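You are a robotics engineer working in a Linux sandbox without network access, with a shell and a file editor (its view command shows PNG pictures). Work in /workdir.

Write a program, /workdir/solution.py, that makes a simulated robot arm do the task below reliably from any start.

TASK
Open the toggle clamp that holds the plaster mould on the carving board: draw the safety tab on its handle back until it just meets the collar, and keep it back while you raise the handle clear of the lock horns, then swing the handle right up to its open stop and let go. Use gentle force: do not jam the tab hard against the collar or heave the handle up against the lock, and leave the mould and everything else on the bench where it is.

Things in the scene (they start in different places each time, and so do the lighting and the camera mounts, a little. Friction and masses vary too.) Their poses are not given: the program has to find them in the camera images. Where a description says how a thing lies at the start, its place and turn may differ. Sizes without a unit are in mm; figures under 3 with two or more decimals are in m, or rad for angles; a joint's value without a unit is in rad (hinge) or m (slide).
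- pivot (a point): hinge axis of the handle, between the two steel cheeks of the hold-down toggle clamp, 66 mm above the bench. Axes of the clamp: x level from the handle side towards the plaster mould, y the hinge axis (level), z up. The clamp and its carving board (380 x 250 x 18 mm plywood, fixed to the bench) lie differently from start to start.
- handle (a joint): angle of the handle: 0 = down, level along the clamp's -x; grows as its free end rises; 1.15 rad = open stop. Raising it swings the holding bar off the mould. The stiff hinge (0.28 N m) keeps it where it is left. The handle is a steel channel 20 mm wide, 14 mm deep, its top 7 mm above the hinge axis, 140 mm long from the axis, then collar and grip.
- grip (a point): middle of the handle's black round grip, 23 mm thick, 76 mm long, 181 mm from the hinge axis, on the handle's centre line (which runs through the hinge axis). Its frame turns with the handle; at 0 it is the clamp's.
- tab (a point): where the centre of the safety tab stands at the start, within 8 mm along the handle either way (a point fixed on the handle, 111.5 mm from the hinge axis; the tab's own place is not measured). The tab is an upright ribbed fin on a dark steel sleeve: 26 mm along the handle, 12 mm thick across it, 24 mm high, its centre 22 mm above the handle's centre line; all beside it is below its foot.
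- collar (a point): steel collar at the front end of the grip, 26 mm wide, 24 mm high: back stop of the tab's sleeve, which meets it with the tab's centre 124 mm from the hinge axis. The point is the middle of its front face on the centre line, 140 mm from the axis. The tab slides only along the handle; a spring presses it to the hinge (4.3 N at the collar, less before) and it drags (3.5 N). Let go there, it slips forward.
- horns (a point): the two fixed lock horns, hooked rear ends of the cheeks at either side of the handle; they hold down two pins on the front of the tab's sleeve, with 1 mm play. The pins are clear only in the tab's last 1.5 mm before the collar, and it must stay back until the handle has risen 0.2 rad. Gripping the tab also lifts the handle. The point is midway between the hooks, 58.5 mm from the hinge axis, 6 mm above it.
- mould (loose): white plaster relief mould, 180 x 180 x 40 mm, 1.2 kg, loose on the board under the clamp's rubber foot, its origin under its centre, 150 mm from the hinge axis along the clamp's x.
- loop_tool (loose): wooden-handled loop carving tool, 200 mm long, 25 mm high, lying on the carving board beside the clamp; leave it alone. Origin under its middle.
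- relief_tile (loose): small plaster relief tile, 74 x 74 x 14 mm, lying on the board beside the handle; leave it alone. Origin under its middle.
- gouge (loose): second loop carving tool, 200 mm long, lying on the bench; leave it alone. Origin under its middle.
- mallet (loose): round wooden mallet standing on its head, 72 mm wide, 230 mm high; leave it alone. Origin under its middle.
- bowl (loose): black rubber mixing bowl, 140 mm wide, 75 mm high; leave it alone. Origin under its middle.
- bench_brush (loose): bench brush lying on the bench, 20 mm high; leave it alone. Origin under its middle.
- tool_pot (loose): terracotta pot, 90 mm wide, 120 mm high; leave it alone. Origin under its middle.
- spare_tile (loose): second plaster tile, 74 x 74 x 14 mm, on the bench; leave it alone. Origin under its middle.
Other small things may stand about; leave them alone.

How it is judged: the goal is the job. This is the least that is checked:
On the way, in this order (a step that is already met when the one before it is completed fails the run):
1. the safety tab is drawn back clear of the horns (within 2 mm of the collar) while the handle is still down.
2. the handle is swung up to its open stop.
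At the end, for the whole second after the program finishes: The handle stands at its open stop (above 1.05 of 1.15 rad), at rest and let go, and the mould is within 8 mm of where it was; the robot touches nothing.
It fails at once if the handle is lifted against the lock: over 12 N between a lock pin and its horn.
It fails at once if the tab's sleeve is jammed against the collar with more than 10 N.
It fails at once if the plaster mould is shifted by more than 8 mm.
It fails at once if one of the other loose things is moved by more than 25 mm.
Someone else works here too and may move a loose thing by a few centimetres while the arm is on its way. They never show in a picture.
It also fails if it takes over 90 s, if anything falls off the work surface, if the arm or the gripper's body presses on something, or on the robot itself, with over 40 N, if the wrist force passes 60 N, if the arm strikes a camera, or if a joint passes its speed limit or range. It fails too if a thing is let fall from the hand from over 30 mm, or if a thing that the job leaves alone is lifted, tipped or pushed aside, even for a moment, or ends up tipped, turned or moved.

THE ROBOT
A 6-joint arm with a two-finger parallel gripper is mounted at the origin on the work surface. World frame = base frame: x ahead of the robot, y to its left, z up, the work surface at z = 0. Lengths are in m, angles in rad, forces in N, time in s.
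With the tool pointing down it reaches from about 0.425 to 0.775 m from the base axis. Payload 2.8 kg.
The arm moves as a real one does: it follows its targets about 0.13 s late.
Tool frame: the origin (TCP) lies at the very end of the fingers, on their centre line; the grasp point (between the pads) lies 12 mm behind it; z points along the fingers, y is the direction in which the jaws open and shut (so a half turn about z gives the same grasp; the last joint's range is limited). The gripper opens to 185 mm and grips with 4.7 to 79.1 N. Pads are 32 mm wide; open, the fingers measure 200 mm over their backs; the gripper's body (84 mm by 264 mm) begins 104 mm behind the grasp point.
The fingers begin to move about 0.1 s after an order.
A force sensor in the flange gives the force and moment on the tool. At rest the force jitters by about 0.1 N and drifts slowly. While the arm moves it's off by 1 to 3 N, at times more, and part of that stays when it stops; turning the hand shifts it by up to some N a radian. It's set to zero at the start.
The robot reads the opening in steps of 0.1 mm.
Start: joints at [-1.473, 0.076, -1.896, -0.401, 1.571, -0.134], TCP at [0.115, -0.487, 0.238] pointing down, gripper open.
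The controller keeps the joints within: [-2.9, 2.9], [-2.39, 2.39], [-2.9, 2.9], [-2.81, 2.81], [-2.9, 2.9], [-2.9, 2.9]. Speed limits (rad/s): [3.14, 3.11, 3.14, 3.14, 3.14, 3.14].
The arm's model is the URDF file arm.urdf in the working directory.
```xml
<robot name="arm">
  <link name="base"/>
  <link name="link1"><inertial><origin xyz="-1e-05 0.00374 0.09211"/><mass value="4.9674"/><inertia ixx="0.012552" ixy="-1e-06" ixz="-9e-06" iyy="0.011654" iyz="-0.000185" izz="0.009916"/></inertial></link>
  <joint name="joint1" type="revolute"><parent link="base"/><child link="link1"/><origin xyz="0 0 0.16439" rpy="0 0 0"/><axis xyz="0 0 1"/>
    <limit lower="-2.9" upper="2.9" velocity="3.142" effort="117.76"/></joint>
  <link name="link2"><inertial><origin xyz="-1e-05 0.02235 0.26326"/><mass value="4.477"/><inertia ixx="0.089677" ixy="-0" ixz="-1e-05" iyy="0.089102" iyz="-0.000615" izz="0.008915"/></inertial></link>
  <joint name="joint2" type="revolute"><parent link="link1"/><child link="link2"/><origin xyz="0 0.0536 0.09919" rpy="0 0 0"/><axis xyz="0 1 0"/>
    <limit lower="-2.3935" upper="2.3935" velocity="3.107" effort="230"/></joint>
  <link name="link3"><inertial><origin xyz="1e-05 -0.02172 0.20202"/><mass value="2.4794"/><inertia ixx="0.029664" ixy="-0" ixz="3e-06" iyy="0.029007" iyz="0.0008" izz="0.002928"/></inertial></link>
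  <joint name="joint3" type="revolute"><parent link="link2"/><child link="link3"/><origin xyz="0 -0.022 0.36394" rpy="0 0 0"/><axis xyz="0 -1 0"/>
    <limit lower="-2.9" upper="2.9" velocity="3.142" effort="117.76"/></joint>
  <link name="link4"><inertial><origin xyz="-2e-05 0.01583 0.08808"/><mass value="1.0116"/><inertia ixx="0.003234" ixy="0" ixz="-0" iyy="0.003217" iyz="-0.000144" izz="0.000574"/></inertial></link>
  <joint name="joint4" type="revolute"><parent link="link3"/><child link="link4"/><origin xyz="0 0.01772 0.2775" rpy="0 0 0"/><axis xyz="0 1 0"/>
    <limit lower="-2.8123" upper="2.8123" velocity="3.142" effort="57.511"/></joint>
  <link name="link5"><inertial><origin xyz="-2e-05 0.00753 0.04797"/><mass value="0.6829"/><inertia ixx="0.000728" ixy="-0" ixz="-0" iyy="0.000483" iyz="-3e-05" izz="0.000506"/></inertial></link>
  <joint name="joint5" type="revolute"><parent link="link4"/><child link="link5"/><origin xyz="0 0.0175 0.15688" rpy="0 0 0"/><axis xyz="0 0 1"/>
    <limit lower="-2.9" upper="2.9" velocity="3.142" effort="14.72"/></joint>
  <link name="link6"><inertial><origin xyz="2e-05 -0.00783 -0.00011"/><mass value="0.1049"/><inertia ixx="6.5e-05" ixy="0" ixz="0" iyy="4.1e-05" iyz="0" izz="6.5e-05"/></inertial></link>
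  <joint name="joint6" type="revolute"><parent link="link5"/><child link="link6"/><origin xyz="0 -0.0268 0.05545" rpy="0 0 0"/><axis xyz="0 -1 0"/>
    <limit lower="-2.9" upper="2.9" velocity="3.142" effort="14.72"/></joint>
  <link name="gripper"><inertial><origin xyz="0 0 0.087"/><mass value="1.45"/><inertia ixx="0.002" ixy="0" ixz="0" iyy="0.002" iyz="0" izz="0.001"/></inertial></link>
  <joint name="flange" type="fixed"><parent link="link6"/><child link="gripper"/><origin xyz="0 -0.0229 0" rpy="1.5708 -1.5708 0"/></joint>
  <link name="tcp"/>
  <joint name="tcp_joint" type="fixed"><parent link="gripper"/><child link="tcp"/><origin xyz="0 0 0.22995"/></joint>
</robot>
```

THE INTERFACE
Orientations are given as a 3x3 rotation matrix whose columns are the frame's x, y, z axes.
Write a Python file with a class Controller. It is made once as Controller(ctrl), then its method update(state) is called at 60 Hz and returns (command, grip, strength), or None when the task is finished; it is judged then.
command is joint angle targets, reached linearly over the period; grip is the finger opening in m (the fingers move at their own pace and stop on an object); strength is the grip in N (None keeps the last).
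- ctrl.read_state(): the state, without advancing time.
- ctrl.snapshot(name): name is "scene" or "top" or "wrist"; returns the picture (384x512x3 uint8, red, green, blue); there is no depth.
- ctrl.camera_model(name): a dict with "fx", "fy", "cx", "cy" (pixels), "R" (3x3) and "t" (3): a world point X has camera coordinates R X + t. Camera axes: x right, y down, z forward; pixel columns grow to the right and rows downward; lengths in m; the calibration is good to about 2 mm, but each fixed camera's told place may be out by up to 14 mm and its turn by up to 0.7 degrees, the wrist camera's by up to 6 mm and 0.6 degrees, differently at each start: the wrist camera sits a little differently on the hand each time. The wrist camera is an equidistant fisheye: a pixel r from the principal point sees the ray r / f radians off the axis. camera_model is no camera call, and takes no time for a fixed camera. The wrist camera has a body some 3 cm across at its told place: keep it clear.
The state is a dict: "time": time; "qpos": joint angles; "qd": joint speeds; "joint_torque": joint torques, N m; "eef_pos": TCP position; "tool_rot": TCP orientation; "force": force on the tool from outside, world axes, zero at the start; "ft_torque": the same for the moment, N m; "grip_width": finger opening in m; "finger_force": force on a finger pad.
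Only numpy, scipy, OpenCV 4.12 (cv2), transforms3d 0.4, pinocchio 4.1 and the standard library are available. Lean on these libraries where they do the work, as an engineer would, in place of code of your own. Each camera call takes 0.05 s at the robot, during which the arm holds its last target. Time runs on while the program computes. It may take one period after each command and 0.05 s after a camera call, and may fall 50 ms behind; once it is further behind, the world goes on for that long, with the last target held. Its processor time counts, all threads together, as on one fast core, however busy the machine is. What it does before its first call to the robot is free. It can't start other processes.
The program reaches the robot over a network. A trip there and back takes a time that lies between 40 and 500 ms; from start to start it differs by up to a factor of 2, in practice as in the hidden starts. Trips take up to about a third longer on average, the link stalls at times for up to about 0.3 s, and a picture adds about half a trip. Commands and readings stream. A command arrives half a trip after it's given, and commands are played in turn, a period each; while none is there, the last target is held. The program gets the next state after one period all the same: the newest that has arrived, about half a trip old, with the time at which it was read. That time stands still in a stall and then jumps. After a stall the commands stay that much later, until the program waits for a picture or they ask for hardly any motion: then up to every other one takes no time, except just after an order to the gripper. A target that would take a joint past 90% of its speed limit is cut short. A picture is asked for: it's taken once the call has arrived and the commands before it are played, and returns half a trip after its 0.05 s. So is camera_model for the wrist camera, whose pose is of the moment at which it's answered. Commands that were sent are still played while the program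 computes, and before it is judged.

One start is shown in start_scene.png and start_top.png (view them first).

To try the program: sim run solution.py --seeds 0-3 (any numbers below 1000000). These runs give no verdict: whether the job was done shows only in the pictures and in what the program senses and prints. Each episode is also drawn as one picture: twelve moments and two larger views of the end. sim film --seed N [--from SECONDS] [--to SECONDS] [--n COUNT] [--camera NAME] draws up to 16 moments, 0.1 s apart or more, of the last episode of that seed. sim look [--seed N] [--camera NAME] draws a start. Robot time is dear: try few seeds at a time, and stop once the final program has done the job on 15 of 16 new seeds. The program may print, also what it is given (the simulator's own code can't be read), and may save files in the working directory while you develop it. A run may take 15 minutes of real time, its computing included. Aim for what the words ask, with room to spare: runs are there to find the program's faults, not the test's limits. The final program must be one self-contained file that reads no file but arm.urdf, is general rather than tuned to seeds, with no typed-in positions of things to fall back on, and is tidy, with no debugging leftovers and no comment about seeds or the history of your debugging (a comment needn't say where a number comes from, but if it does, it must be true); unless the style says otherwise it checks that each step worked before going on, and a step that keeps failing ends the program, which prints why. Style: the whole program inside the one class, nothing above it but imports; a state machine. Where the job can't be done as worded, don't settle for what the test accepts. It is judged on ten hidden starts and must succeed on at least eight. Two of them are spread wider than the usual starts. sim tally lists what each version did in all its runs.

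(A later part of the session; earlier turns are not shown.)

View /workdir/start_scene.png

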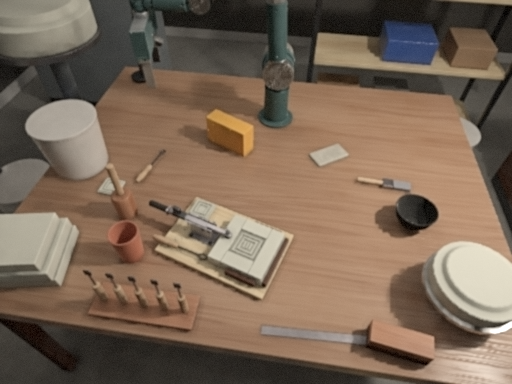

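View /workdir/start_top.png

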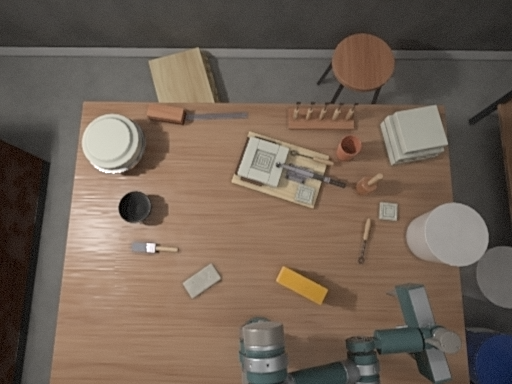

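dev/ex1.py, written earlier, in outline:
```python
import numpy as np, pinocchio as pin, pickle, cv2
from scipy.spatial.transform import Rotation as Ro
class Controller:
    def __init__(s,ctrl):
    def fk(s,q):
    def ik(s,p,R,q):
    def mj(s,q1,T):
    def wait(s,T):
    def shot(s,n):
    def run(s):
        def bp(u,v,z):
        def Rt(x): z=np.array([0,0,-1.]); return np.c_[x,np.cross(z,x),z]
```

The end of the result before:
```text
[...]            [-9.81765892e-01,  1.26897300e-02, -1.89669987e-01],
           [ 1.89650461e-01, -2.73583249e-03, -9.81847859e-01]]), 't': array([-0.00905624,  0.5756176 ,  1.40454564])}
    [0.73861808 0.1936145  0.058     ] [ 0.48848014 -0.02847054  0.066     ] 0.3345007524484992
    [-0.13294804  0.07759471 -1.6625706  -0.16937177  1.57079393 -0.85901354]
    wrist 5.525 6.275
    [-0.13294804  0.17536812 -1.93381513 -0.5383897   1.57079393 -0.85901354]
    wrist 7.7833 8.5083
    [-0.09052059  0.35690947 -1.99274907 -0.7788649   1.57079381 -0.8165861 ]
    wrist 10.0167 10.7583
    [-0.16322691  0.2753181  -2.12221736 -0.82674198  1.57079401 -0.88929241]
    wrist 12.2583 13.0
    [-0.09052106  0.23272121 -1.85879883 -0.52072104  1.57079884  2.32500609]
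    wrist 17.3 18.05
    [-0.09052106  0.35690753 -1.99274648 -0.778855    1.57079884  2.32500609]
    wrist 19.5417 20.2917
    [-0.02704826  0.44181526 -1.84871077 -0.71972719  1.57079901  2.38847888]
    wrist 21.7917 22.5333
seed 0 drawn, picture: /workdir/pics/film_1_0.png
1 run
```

```bash
cd /workdir; python3 -c "
import pickle,cv2,numpy as np
np.set_printoptions(precision=5,suppress=True)
S,L=pickle.load(open('dev/ex1.pkl','rb'))
ims=[]
for n,im,cm,st,q in S[2:]:
    R=cm['R'];C=-R.T@cm['t'];T=st['tool_rot']
    print(cm['fx'],cm['fy'],cm['cx'],cm['cy'],T.T@(C-st['eef_pos']),st['eef_pos'],st['qpos']-q,st['force'],st['grip_width']);print(T.T@R.T)
    ims.append(cv2.resize(im[...,::-1],None,fx=2,fy=2,interpolation=cv2.INTER_CUBIC))
cv2.imwrite('m.png',np.vstack([np.hstack(ims[1:3]),np.hstack(ims[3:5])]))
cv2.imwrite('m2.png',np.vstack([np.hstack(ims[5:7]),np.hstack([ims[7],ims[0]])]))
print(S[1][2])
"
```

View /workdir/m.png

View /workdir/m2.png

View /workdir/pics/film_1_0.png

```text
297.3186396354542 297.3186396354542 254.51988983124946 188.1993806315483 [ 0.07882 -0.00674 -0.20965] [ 0.11484 -0.48614  0.23771] [-0.      -0.      -0.00002 -0.00001  0.00002  0.00003] [-0.22896 -0.09071  0.12562] 0.184556
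[[ 0.00059 -0.97112 -0.23858]
 [ 1.       0.00069 -0.00036]
 [ 0.00052 -0.23858  0.97112]]
297.3186396354542 297.3186396354542 254.51988983124946 188.1993806315483 [ 0.07882 -0.00674 -0.20964] [ 0.5184  -0.00187  0.30002] [ 0.00008 -0.00001  0.00003  0.00002  0.      -0.00001] [-6.12856 -7.1892   0.16732] 0.059972
[[ 0.00057 -0.97112 -0.23858]
 [ 1.       0.00069 -0.0004 ]
 [ 0.00056 -0.23858  0.97112]]
297.3186396354542 297.3186396354542 254.51988983124946 188.1993806315483 [ 0.07881 -0.00672 -0.20964] [ 0.51835 -0.00185  0.19996] [ 0.00011 -0.00001 -0.00014 -0.00007  0.00001 -0.00001] [-6.05579 -6.57369 -0.05602] 0.059972
[[ 0.00054 -0.97112 -0.23859]
 [ 1.       0.00066 -0.0004 ]
 [ 0.00055 -0.23859  0.97112]]
297.3186396354542 297.3186396354542 254.51988983124946 188.1993806315483 [ 0.07883 -0.00675 -0.20965] [0.541   0.01792 0.13033] [-0.00012 -0.00042  0.0002  -0.00008  0.      -0.00003] [-6.6045  -7.4134   0.29618] 0.059972
[[ 0.0006  -0.97113 -0.23857]
 [ 1.       0.00071 -0.00039]
 [ 0.00055 -0.23857  0.97113]]
297.3186396354542 297.3186396354542 254.51988983124946 188.1993806315483 [ 0.07883 -0.00674 -0.20967] [ 0.5034  -0.01517  0.12987] [ 0.00004  0.00026 -0.00001 -0.00001  0.00001 -0.00001] [-5.78577 -6.60673 -0.22598] 0.059972
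[[ 0.00059 -0.97113 -0.23854]
 [ 1.       0.00069 -0.00034]
 [ 0.0005  -0.23854  0.97113]]
297.3186396354542 297.3186396354542 254.51988983124946 188.1993806315483 [ 0.07882 -0.00674 -0.20965] [0.54083 0.0182  0.20016] [ 0.00036 -0.00026  0.00019  0.0003  -0.       0.00002] [ 3.88142 -3.9916  -0.36588] 0.059972
[[ 0.00058 -0.97113 -0.23856]
 [ 1.       0.00068 -0.00038]
 [ 0.00053 -0.23856  0.97113]]
297.3186396354542 297.3186396354542 254.51988983124946 188.1993806315483 [ 0.07882 -0.00673 -0.20965] [0.54082 0.0182  0.12996] [ 0.00035  0.0001   0.00003  0.00002  0.      -0.     ] [ 4.28474 -3.54076  0.37776] 0.059972
[[ 0.00056 -0.97113 -0.23856]
 [ 1.       0.00067 -0.00039]
 [ 0.00054 -0.23856  0.97113]]
297.3186396354542 297.3186396354542 254.51988983124946 188.1993806315483 [ 0.07882 -0.00674 -0.20966] [0.57824 0.05118 0.13012] [-0.00003 -0.00021 -0.00001 -0.00001 -0.00001  0.00003] [ 3.96215 -3.70237 -0.28072] 0.059972
[[ 0.00057 -0.97112 -0.23858]
 [ 1.       0.00068 -0.00039]
 [ 0.00054 -0.23858  0.97112]]
{'fx': 360.1724447930127, 'fy': 360.1724447930127, 'cx': 257.28141200960465, 'cy': 190.80737673724434, 'R': array([[-0.14396,  0.98951,  0.01185],
       [ 0.74365,  0.11607, -0.65842],
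       [-0.65289, -0.08597, -0.75256]]), 't': array([ 0.07513, -0.35526,  1.65807])}
```

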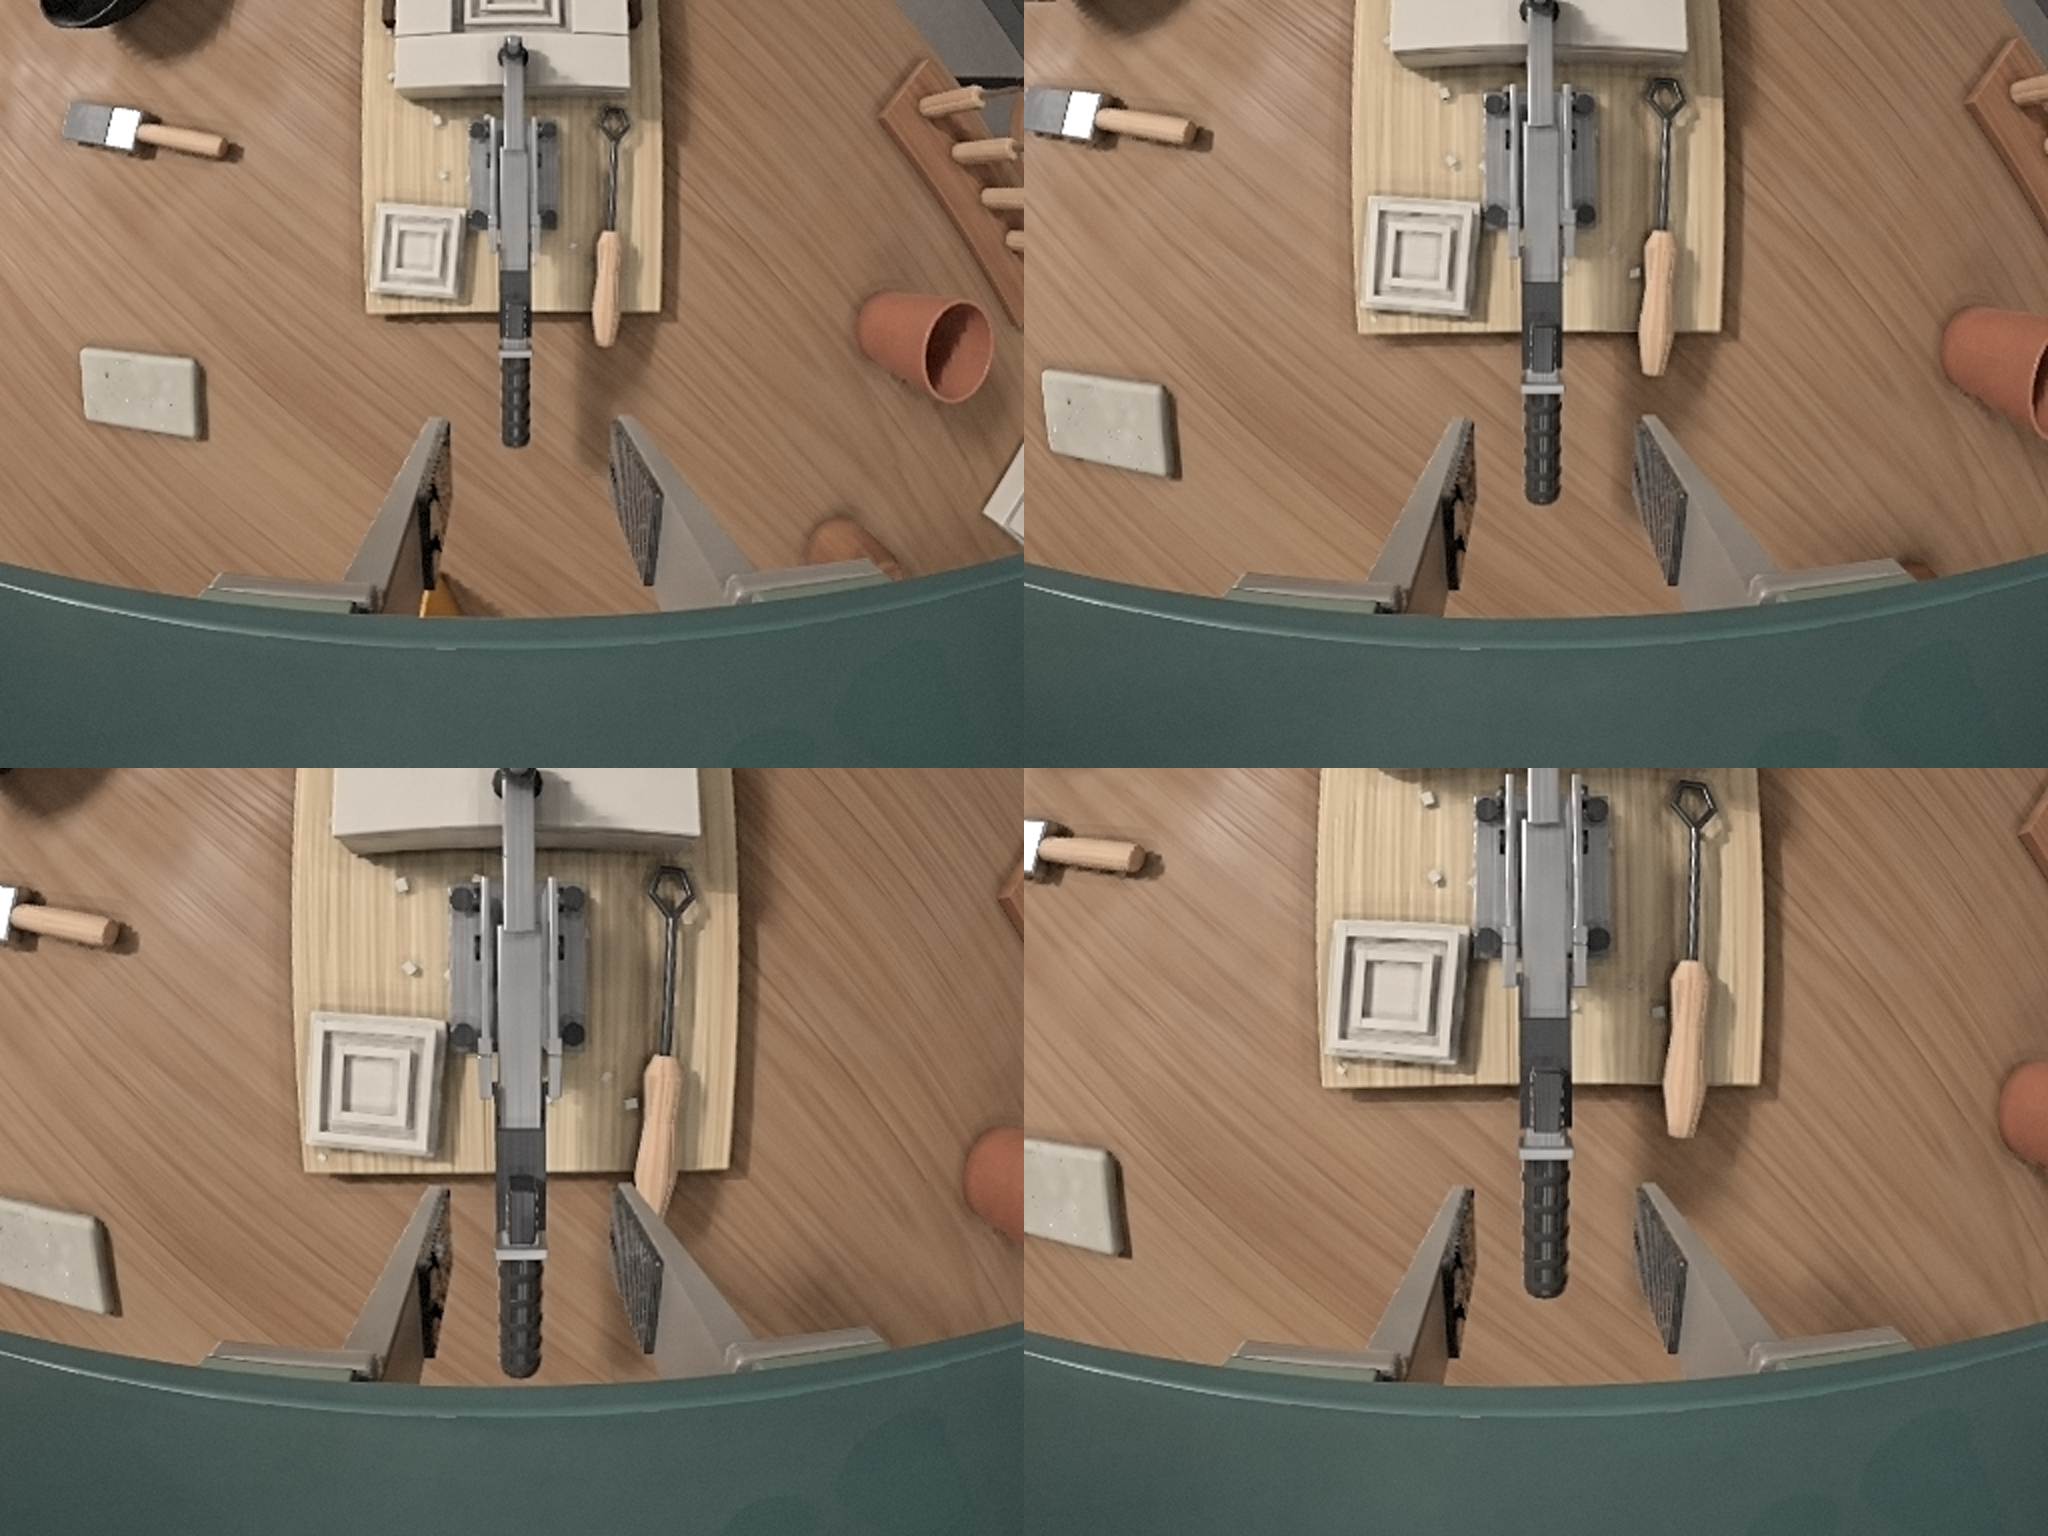

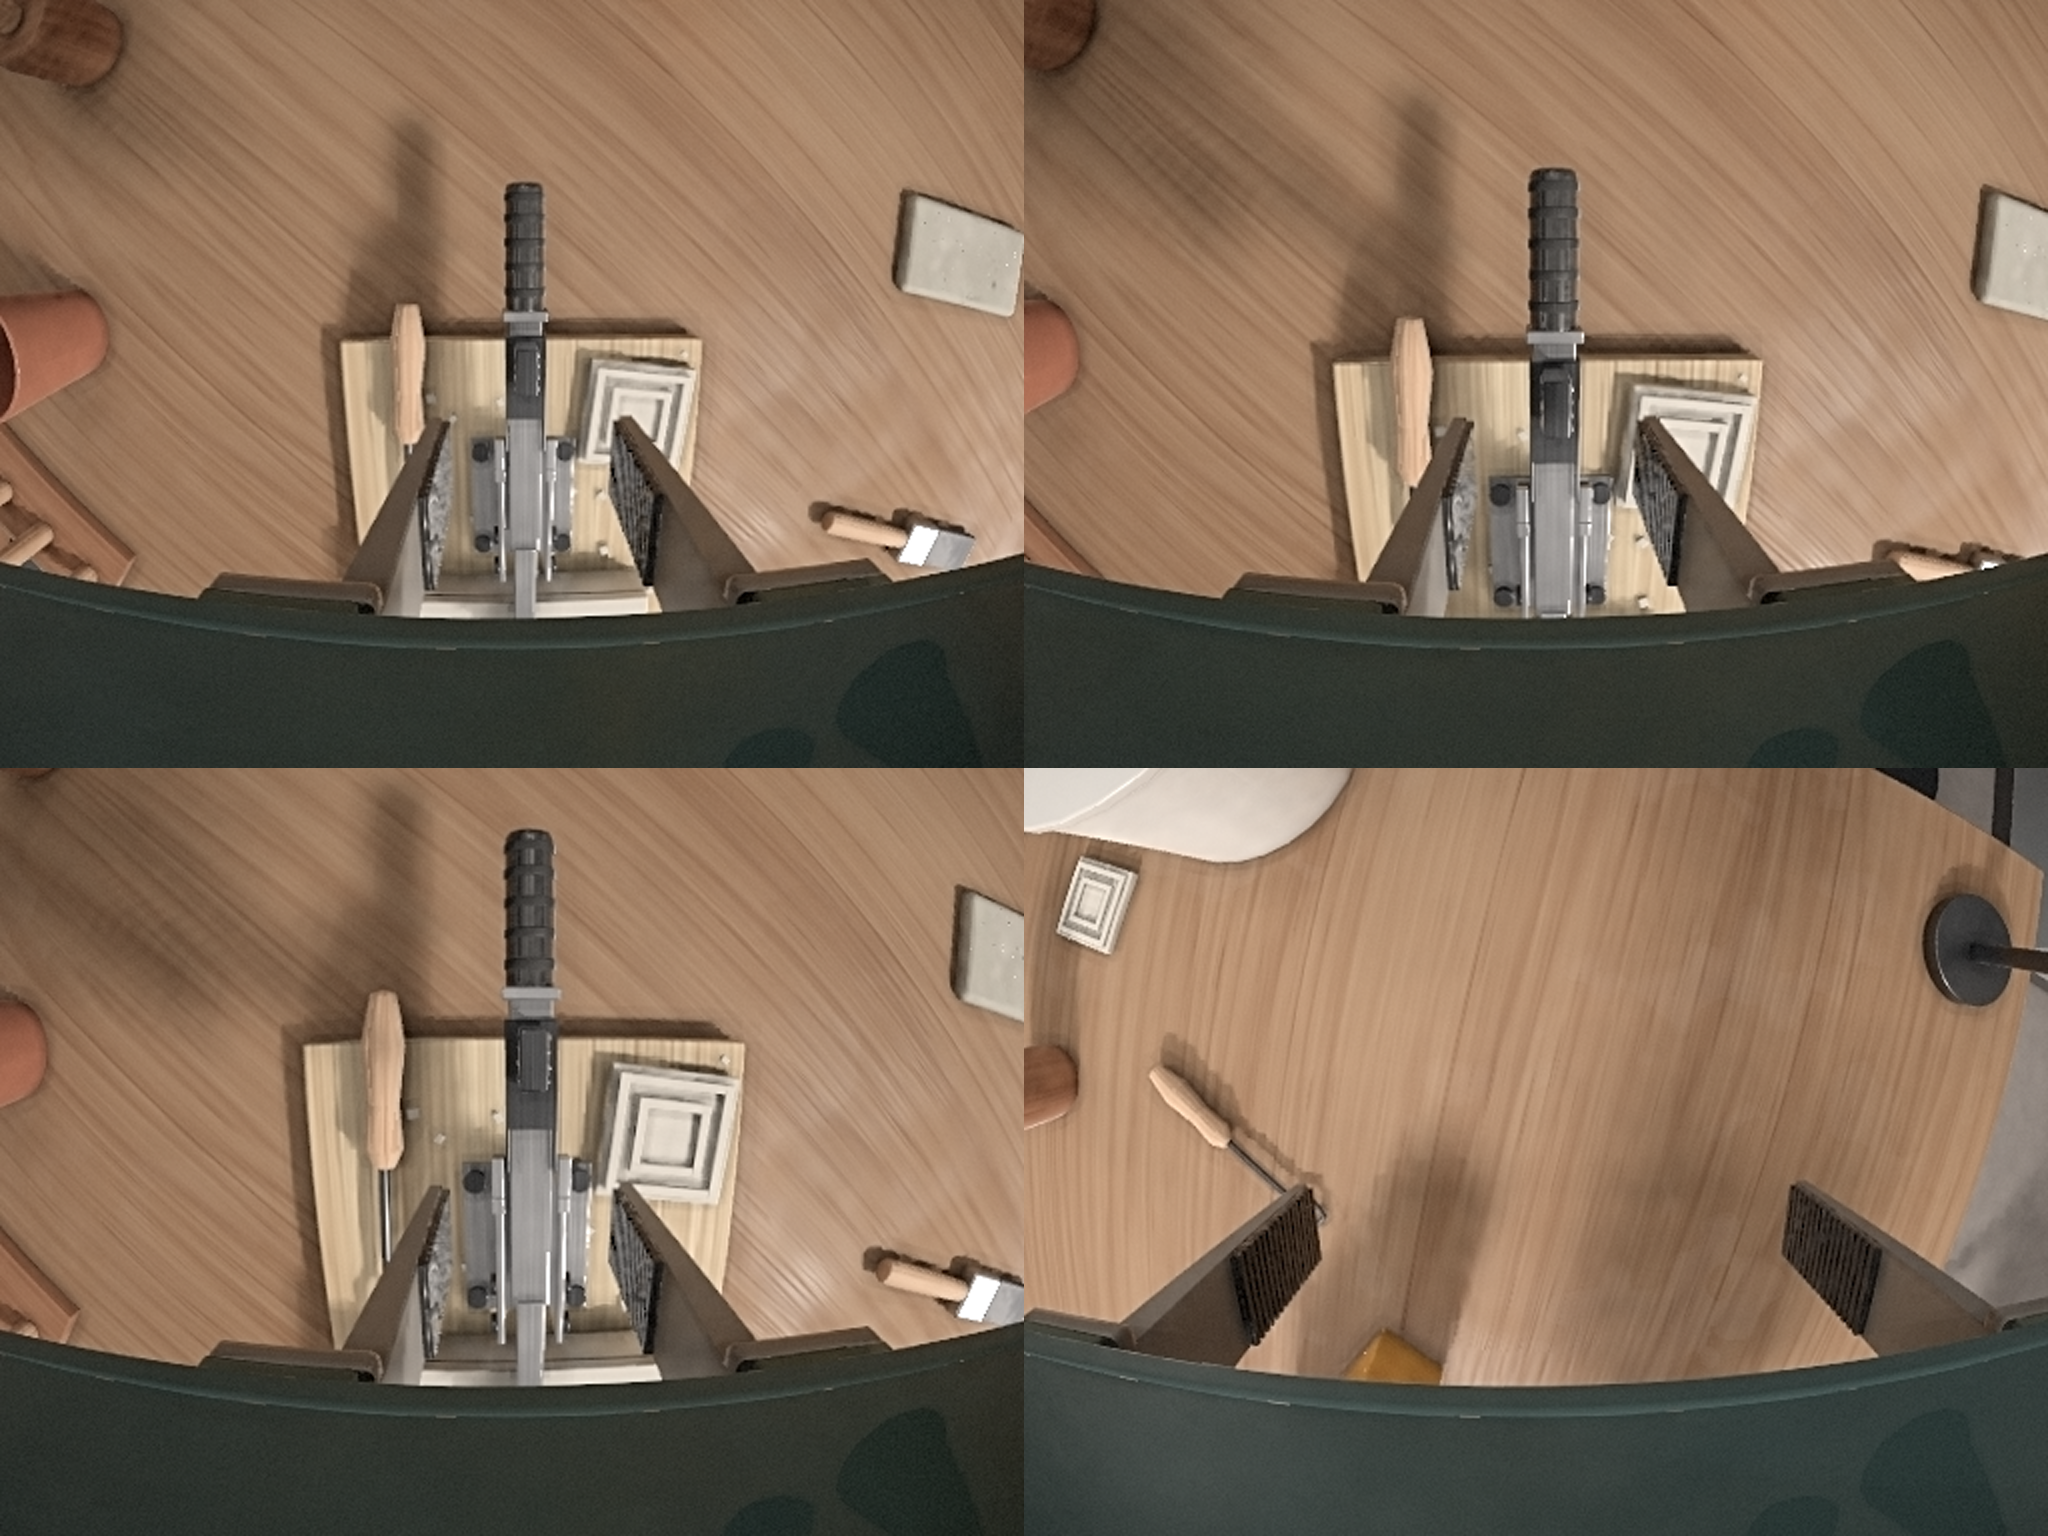

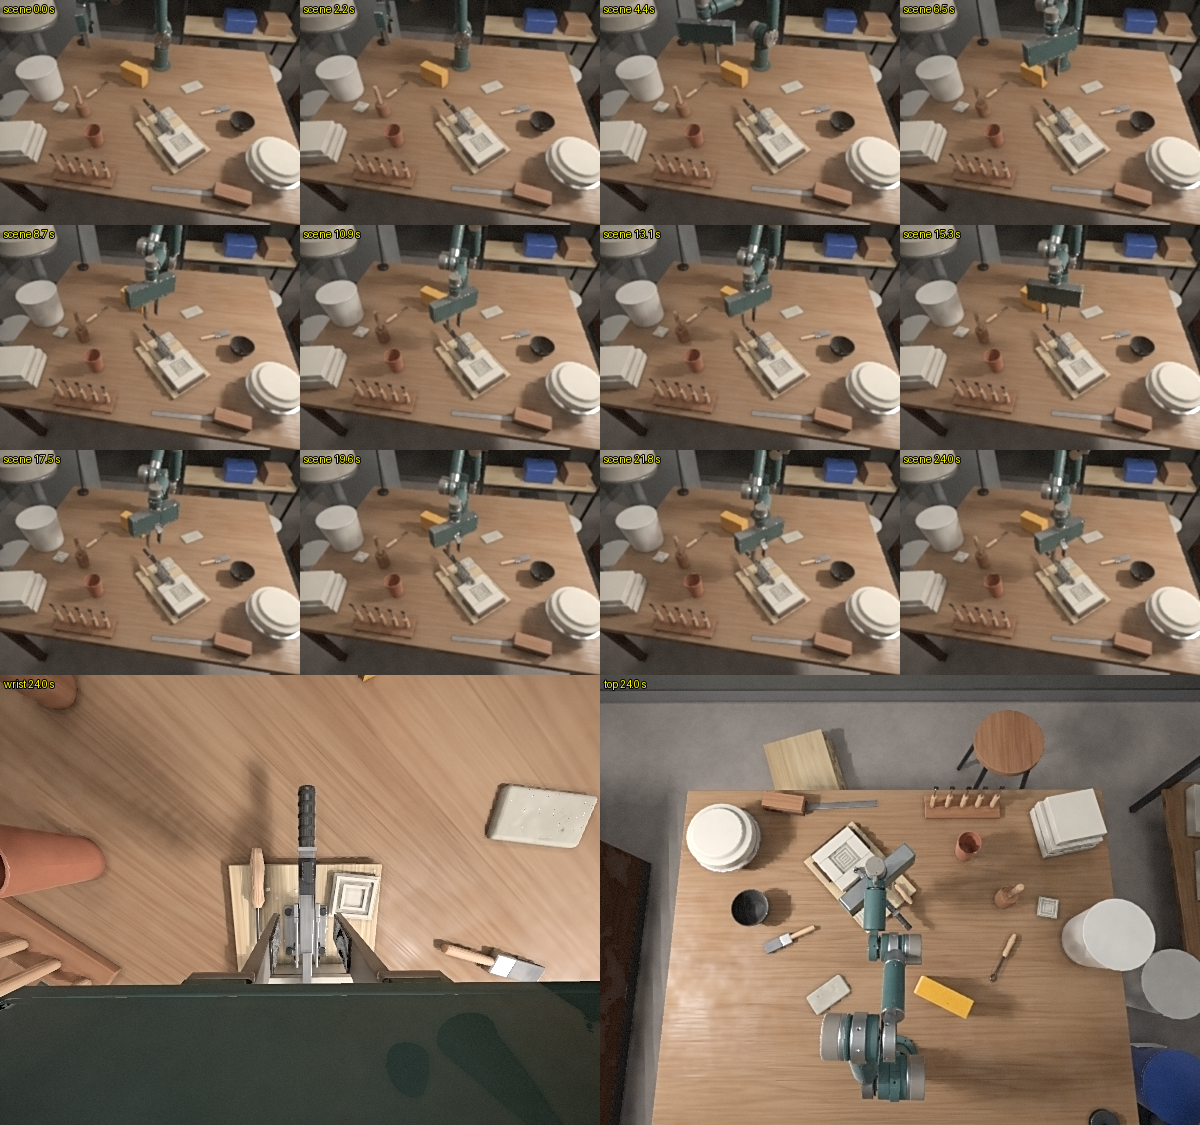

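```bash
cd /workdir; cat > dev/rect.py <<'E'
import pickle,cv2,numpy as np
S,L=pickle.load(open('dev/ex1.pkl','rb'))
def proj(cm,X):
    c=X@cm['R'].T+cm['t']; r=np.hypot(c[...,0],c[...,1]); k=np.arctan2(r,c[...,2])/np.maximum(r,1e-9)
    return np.stack([cm['cx']+cm['fx']*k*c[...,0],cm['cy']+cm['fy']*k*c[...,1]],-1)
a=np.array([0.73861808,0.1936145,0]);b=np.array([0.48848014,-0.02847054,0]);x=(a-b)/np.linalg.norm(a-b);y=np.array([-x[1],x[0],0]);o=b+.181*x
out=[]
for i in [5,6,8,9]:
    n,im,cm,st,q=S[i]
    u,v=np.meshgrid(np.arange(50,-50,-.2),np.arange(60,-240,-.2))
    X=o+v[...,None]*x/1e3+u[...,None]*y/1e3+[0,0,.075]
    p=proj(cm,X).astype(np.float32)
    r=cv2.remap(im[...,::-1],p[...,0],p[...,1],cv2.INTER_CUBIC)
    r=(255*(r/255)**.7).astype(np.uint8)
    for k in range(0,1500,50): cv2.line(r,(0,k),(12,k),(0,0,255)); cv2.putText(r,str(60-k//5),(14,k+4),0,.4,(255,0,0))
    for k in range(0,500,50): cv2.line(r,(k,1480),(k,1500),(0,0,255))
    out.append(r)
cv2.imwrite('m.png',np.hstack(out))
E
python3 dev/rect.py
```

View /workdir/m.png

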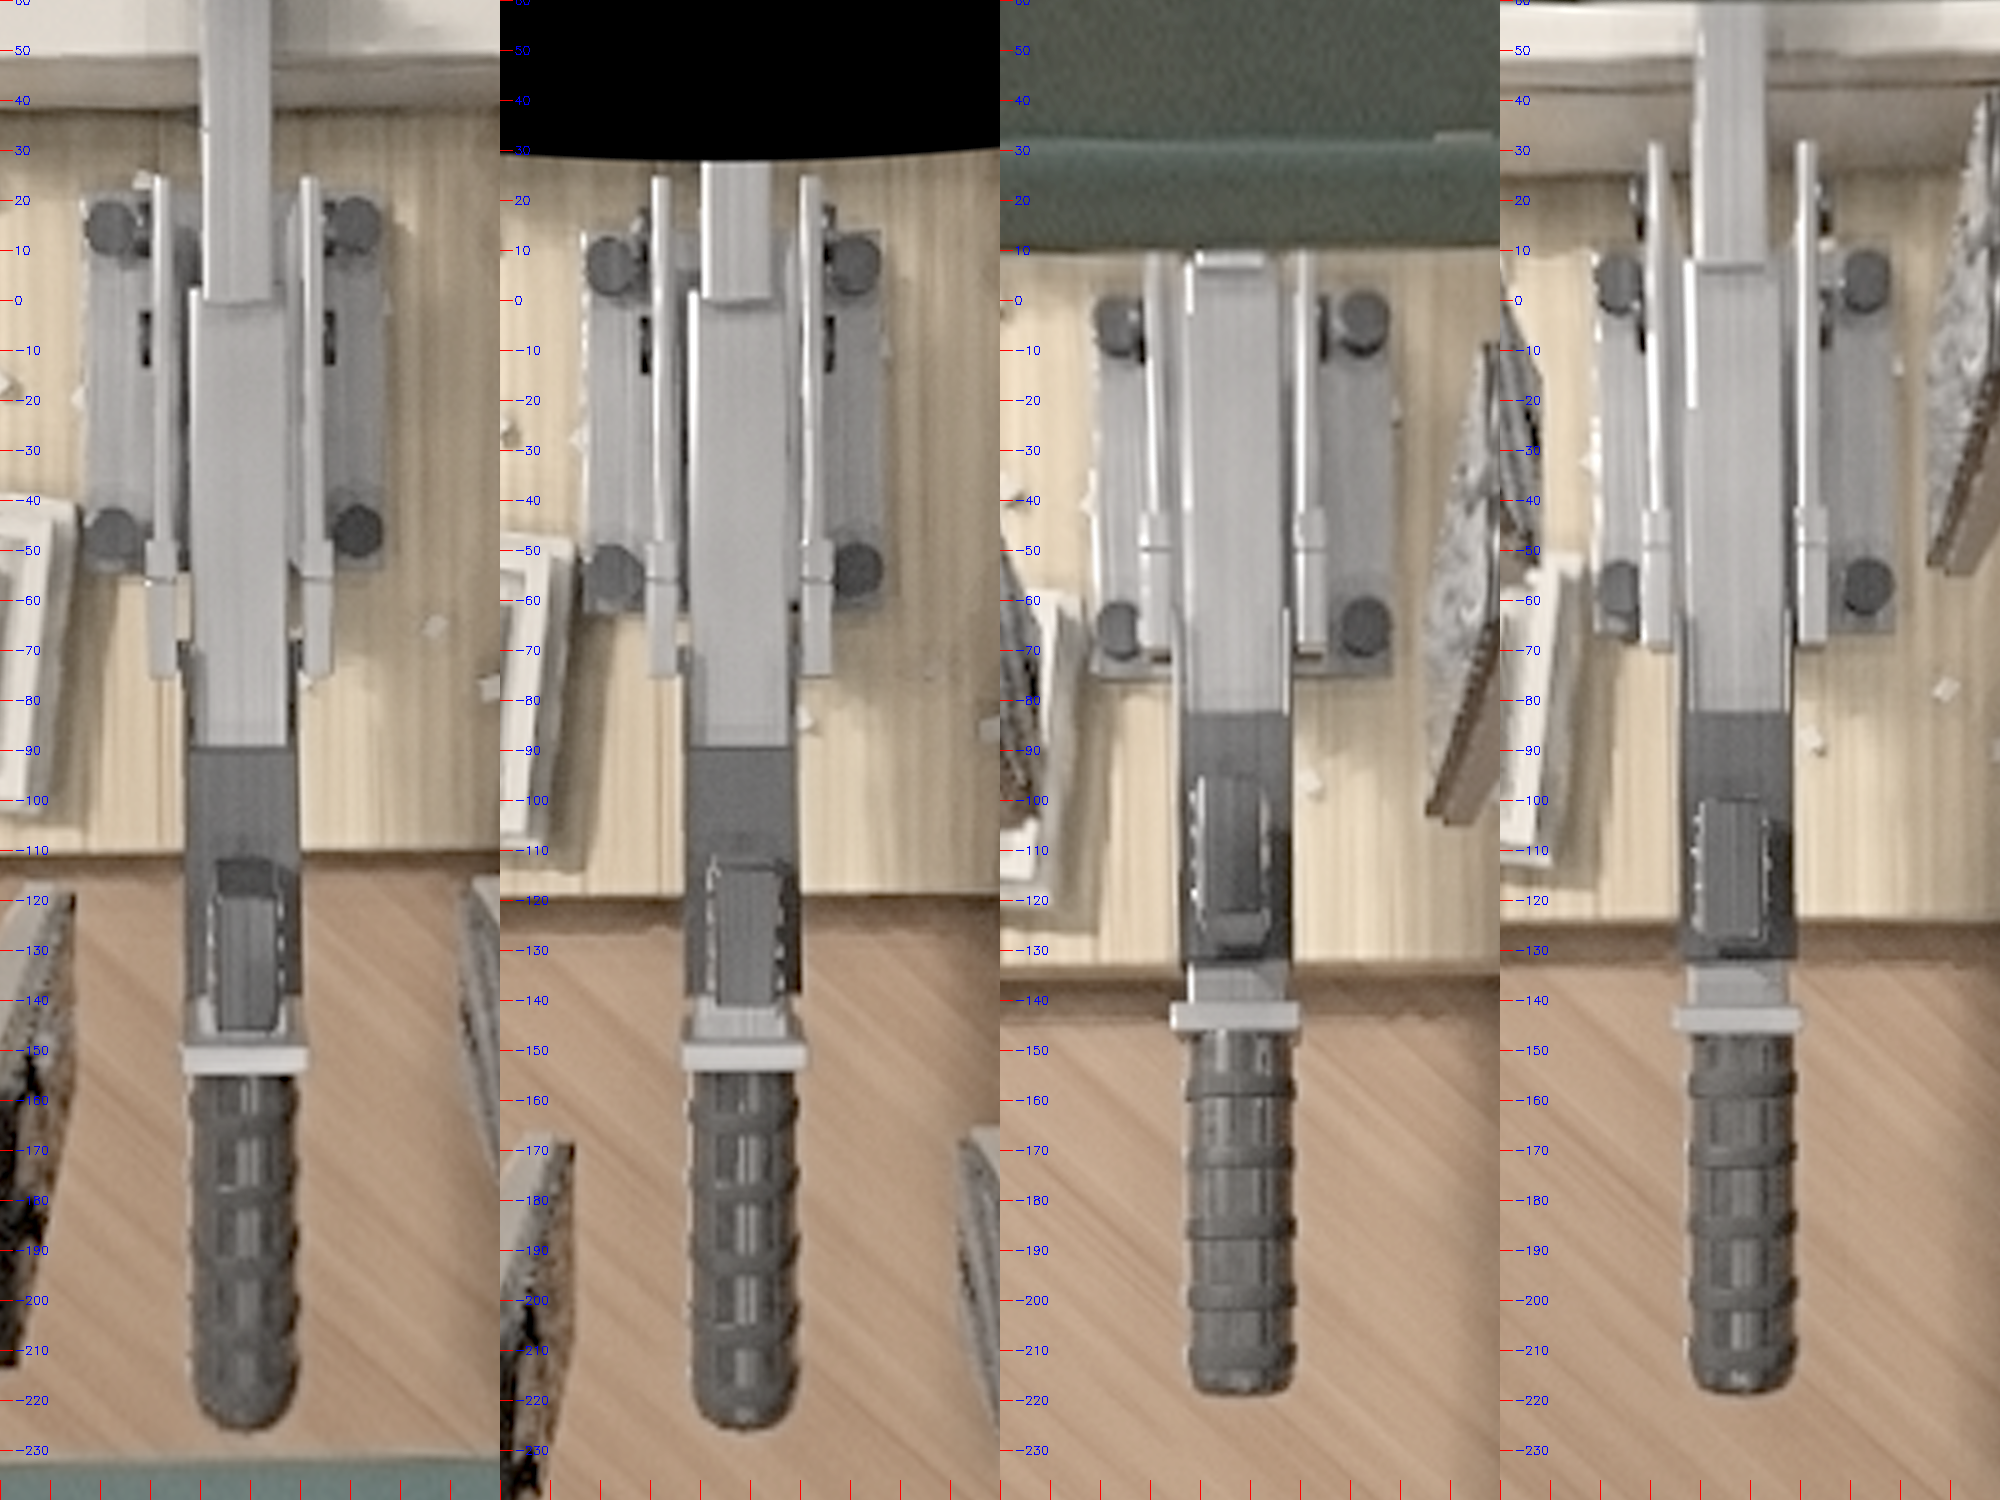

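```bash
cd /workdir; cat > dev/plot.py <<'E'
import cv2,numpy as np
def plot(panels,fn,W=1700,H=260):
    out=[]
    for title,t,ys in panels:
        im=np.full((H,W,3),255,np.uint8); ys=np.array(ys,float).reshape(len(t),-1); t=np.array(t,float)
        lo,hi=np.nanmin(ys),np.nanmax(ys); hi+=1e-6
        def ticks(a,b,n):
            s=10**np.floor(np.log10((b-a)/n)); s*=[k for k in (1,2,5,10) if (b-a)/(s*k)<=n][0]; return np.arange(np.ceil(a/s)*s,b,s)
        X=lambda v:(60+(v-t.min())/(np.ptp(t))*(W-70)); Y=lambda v:(H-20-(v-lo)/(hi-lo)*(H-40))
        for v in ticks(lo,hi,10): cv2.line(im,(60,int(Y(v))),(W,int(Y(v))),(225,)*3); cv2.putText(im,f'{v:.4g}',(2,int(Y(v))+4),0,.4,(0,0,0))
        for v in ticks(t.min(),t.max(),30): cv2.line(im,(int(X(v)),15),(int(X(v)),H-20),(225,)*3); cv2.putText(im,f'{v:.4g}',(int(X(v))-10,H-5),0,.4,(0,0,0))
        for k,c in zip(range(ys.shape[1]),[(0,0,255),(0,160,0),(255,0,0),(0,0,0),(200,0,200),(0,160,200)]):
            cv2.polylines(im,[np.c_[X(t),Y(ys[:,k])].astype(np.int32)],False,c,1,cv2.LINE_AA)
        cv2.putText(im,title,(70,12),0,.45,(0,0,0)); out.append(im)
    cv2.imwrite(fn,np.vstack(out))
E
python3 -c "
import sys;sys.path.insert(0,'dev')
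from plot import *;import pickle
S,L=pickle.load(open('dev/ex1.pkl','rb'))
t=[s['time'] for s,q in L]
plot([('F',t,[s['force'] for s,q in L]),('M',t,[s['ft_torque'] for s,q in L]),('qd',t,[s['qd'] for s,q in L]),('tau',t,[s['joint_torque'] for s,q in L]),('dt',t[1:],np.minimum(np.diff(t),.4))],'m.png')
"
cat > dev/reach.py <<'E'
import sys;sys.path.insert(0,'dev')
from ex1 import *
c=Controller(None)
def pose(piv,yaw,th,loc,tilt):
    Rc=Ro.from_euler('z',yaw).as_matrix(); Ry=lambda a:Ro.from_euler('y',a).as_matrix()
    return piv+Rc@Ry(th)@loc, Rc@Ry(tilt)@np.diag([1,-1,-1.])
for nm,th,loc,tilt in [('tab0',0,[-.124,0,.016],0),('tab.45',.45,[-.124,0,.016],.45),('tab.35',.35,[-.124,0,.016],.35),('g0',.4,[-.19,0,-.01],-.5),('g0',.4,[-.19,0,-.01],-.3),('g1',1.15,[-.19,0,-.01],.0),('g1',1.15,[-.19,0,-.01],.25),('g1',1.15,[-.19,0,-.01],.45)]:
    row=[]
    for r in [.52,.58,.64,.7,.75,.8]:
        w=[]
        for az in [-.2,.35]:
            for yaw in [.1,.5,1,1.6]:
                p,R=pose(np.array([r*np.cos(az),r*np.sin(az),.066]),yaw,th,np.array(loc),tilt)
                q=c.ik(p,R,np.array([az,.3,-1.9,-.7,1.57,az-yaw])); e=np.linalg.norm(c.fk(q).translation-p)
                w.append(q[2] if e<1e-5 else np.nan)
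        row.append(f'{r}:[{np.min(w):.2f},{np.max(w):.2f}]')
    print(nm,tilt,*row)
E
python3 dev/reach.py
```

View /workdir/m.png

```text
tab0 0 0.52:[-2.55,-1.98] 0.58:[-2.35,-1.75] 0.64:[-2.14,-1.50] 0.7:[-1.92,-1.20] 0.75:[-1.72,-0.89] 0.8:[-1.50,-0.39]
tab.45 0.45 0.52:[-2.15,-1.81] 0.58:[-1.92,-1.58] 0.64:[-1.68,-1.32] 0.7:[-1.41,-1.00] 0.75:[-1.15,-0.63] 0.8:[nan,nan]
tab.35 0.35 0.52:[-2.12,-1.98] 0.58:[-1.89,-1.77] 0.64:[-1.65,-1.54] 0.7:[-1.37,-1.26] 0.75:[-1.10,-0.98] 0.8:[-0.75,-0.59]
g0 -0.5 0.52:[nan,nan] 0.58:[nan,nan] 0.64:[-2.80,-0.73] 0.7:[nan,nan] 0.75:[nan,nan] 0.8:[nan,nan]
g0 -0.3 0.52:[-3.02,-1.57] 0.58:[-2.81,-1.33] 0.64:[-2.60,-1.03] 0.7:[-2.40,-0.59] 0.75:[nan,nan] 0.8:[nan,nan]
g1 0.0 0.52:[-2.08,-1.76] 0.58:[-1.92,-1.54] 0.64:[-1.73,-1.29] 0.7:[-1.51,-0.98] 0.75:[-1.29,-0.60] 0.8:[nan,nan]
g1 0.25 0.52:[-1.90,-1.75] 0.58:[-1.69,-1.56] 0.64:[-1.45,-1.33] 0.7:[-1.16,-1.04] 0.75:[-0.86,-0.72] 0.8:[nan,nan]
g1 0.45 0.52:[-1.99,-1.48] 0.58:[-1.78,-1.24] 0.64:[-1.55,-0.94] 0.7:[-1.28,-0.46] 0.75:[nan,nan] 0.8:[nan,nan]
```

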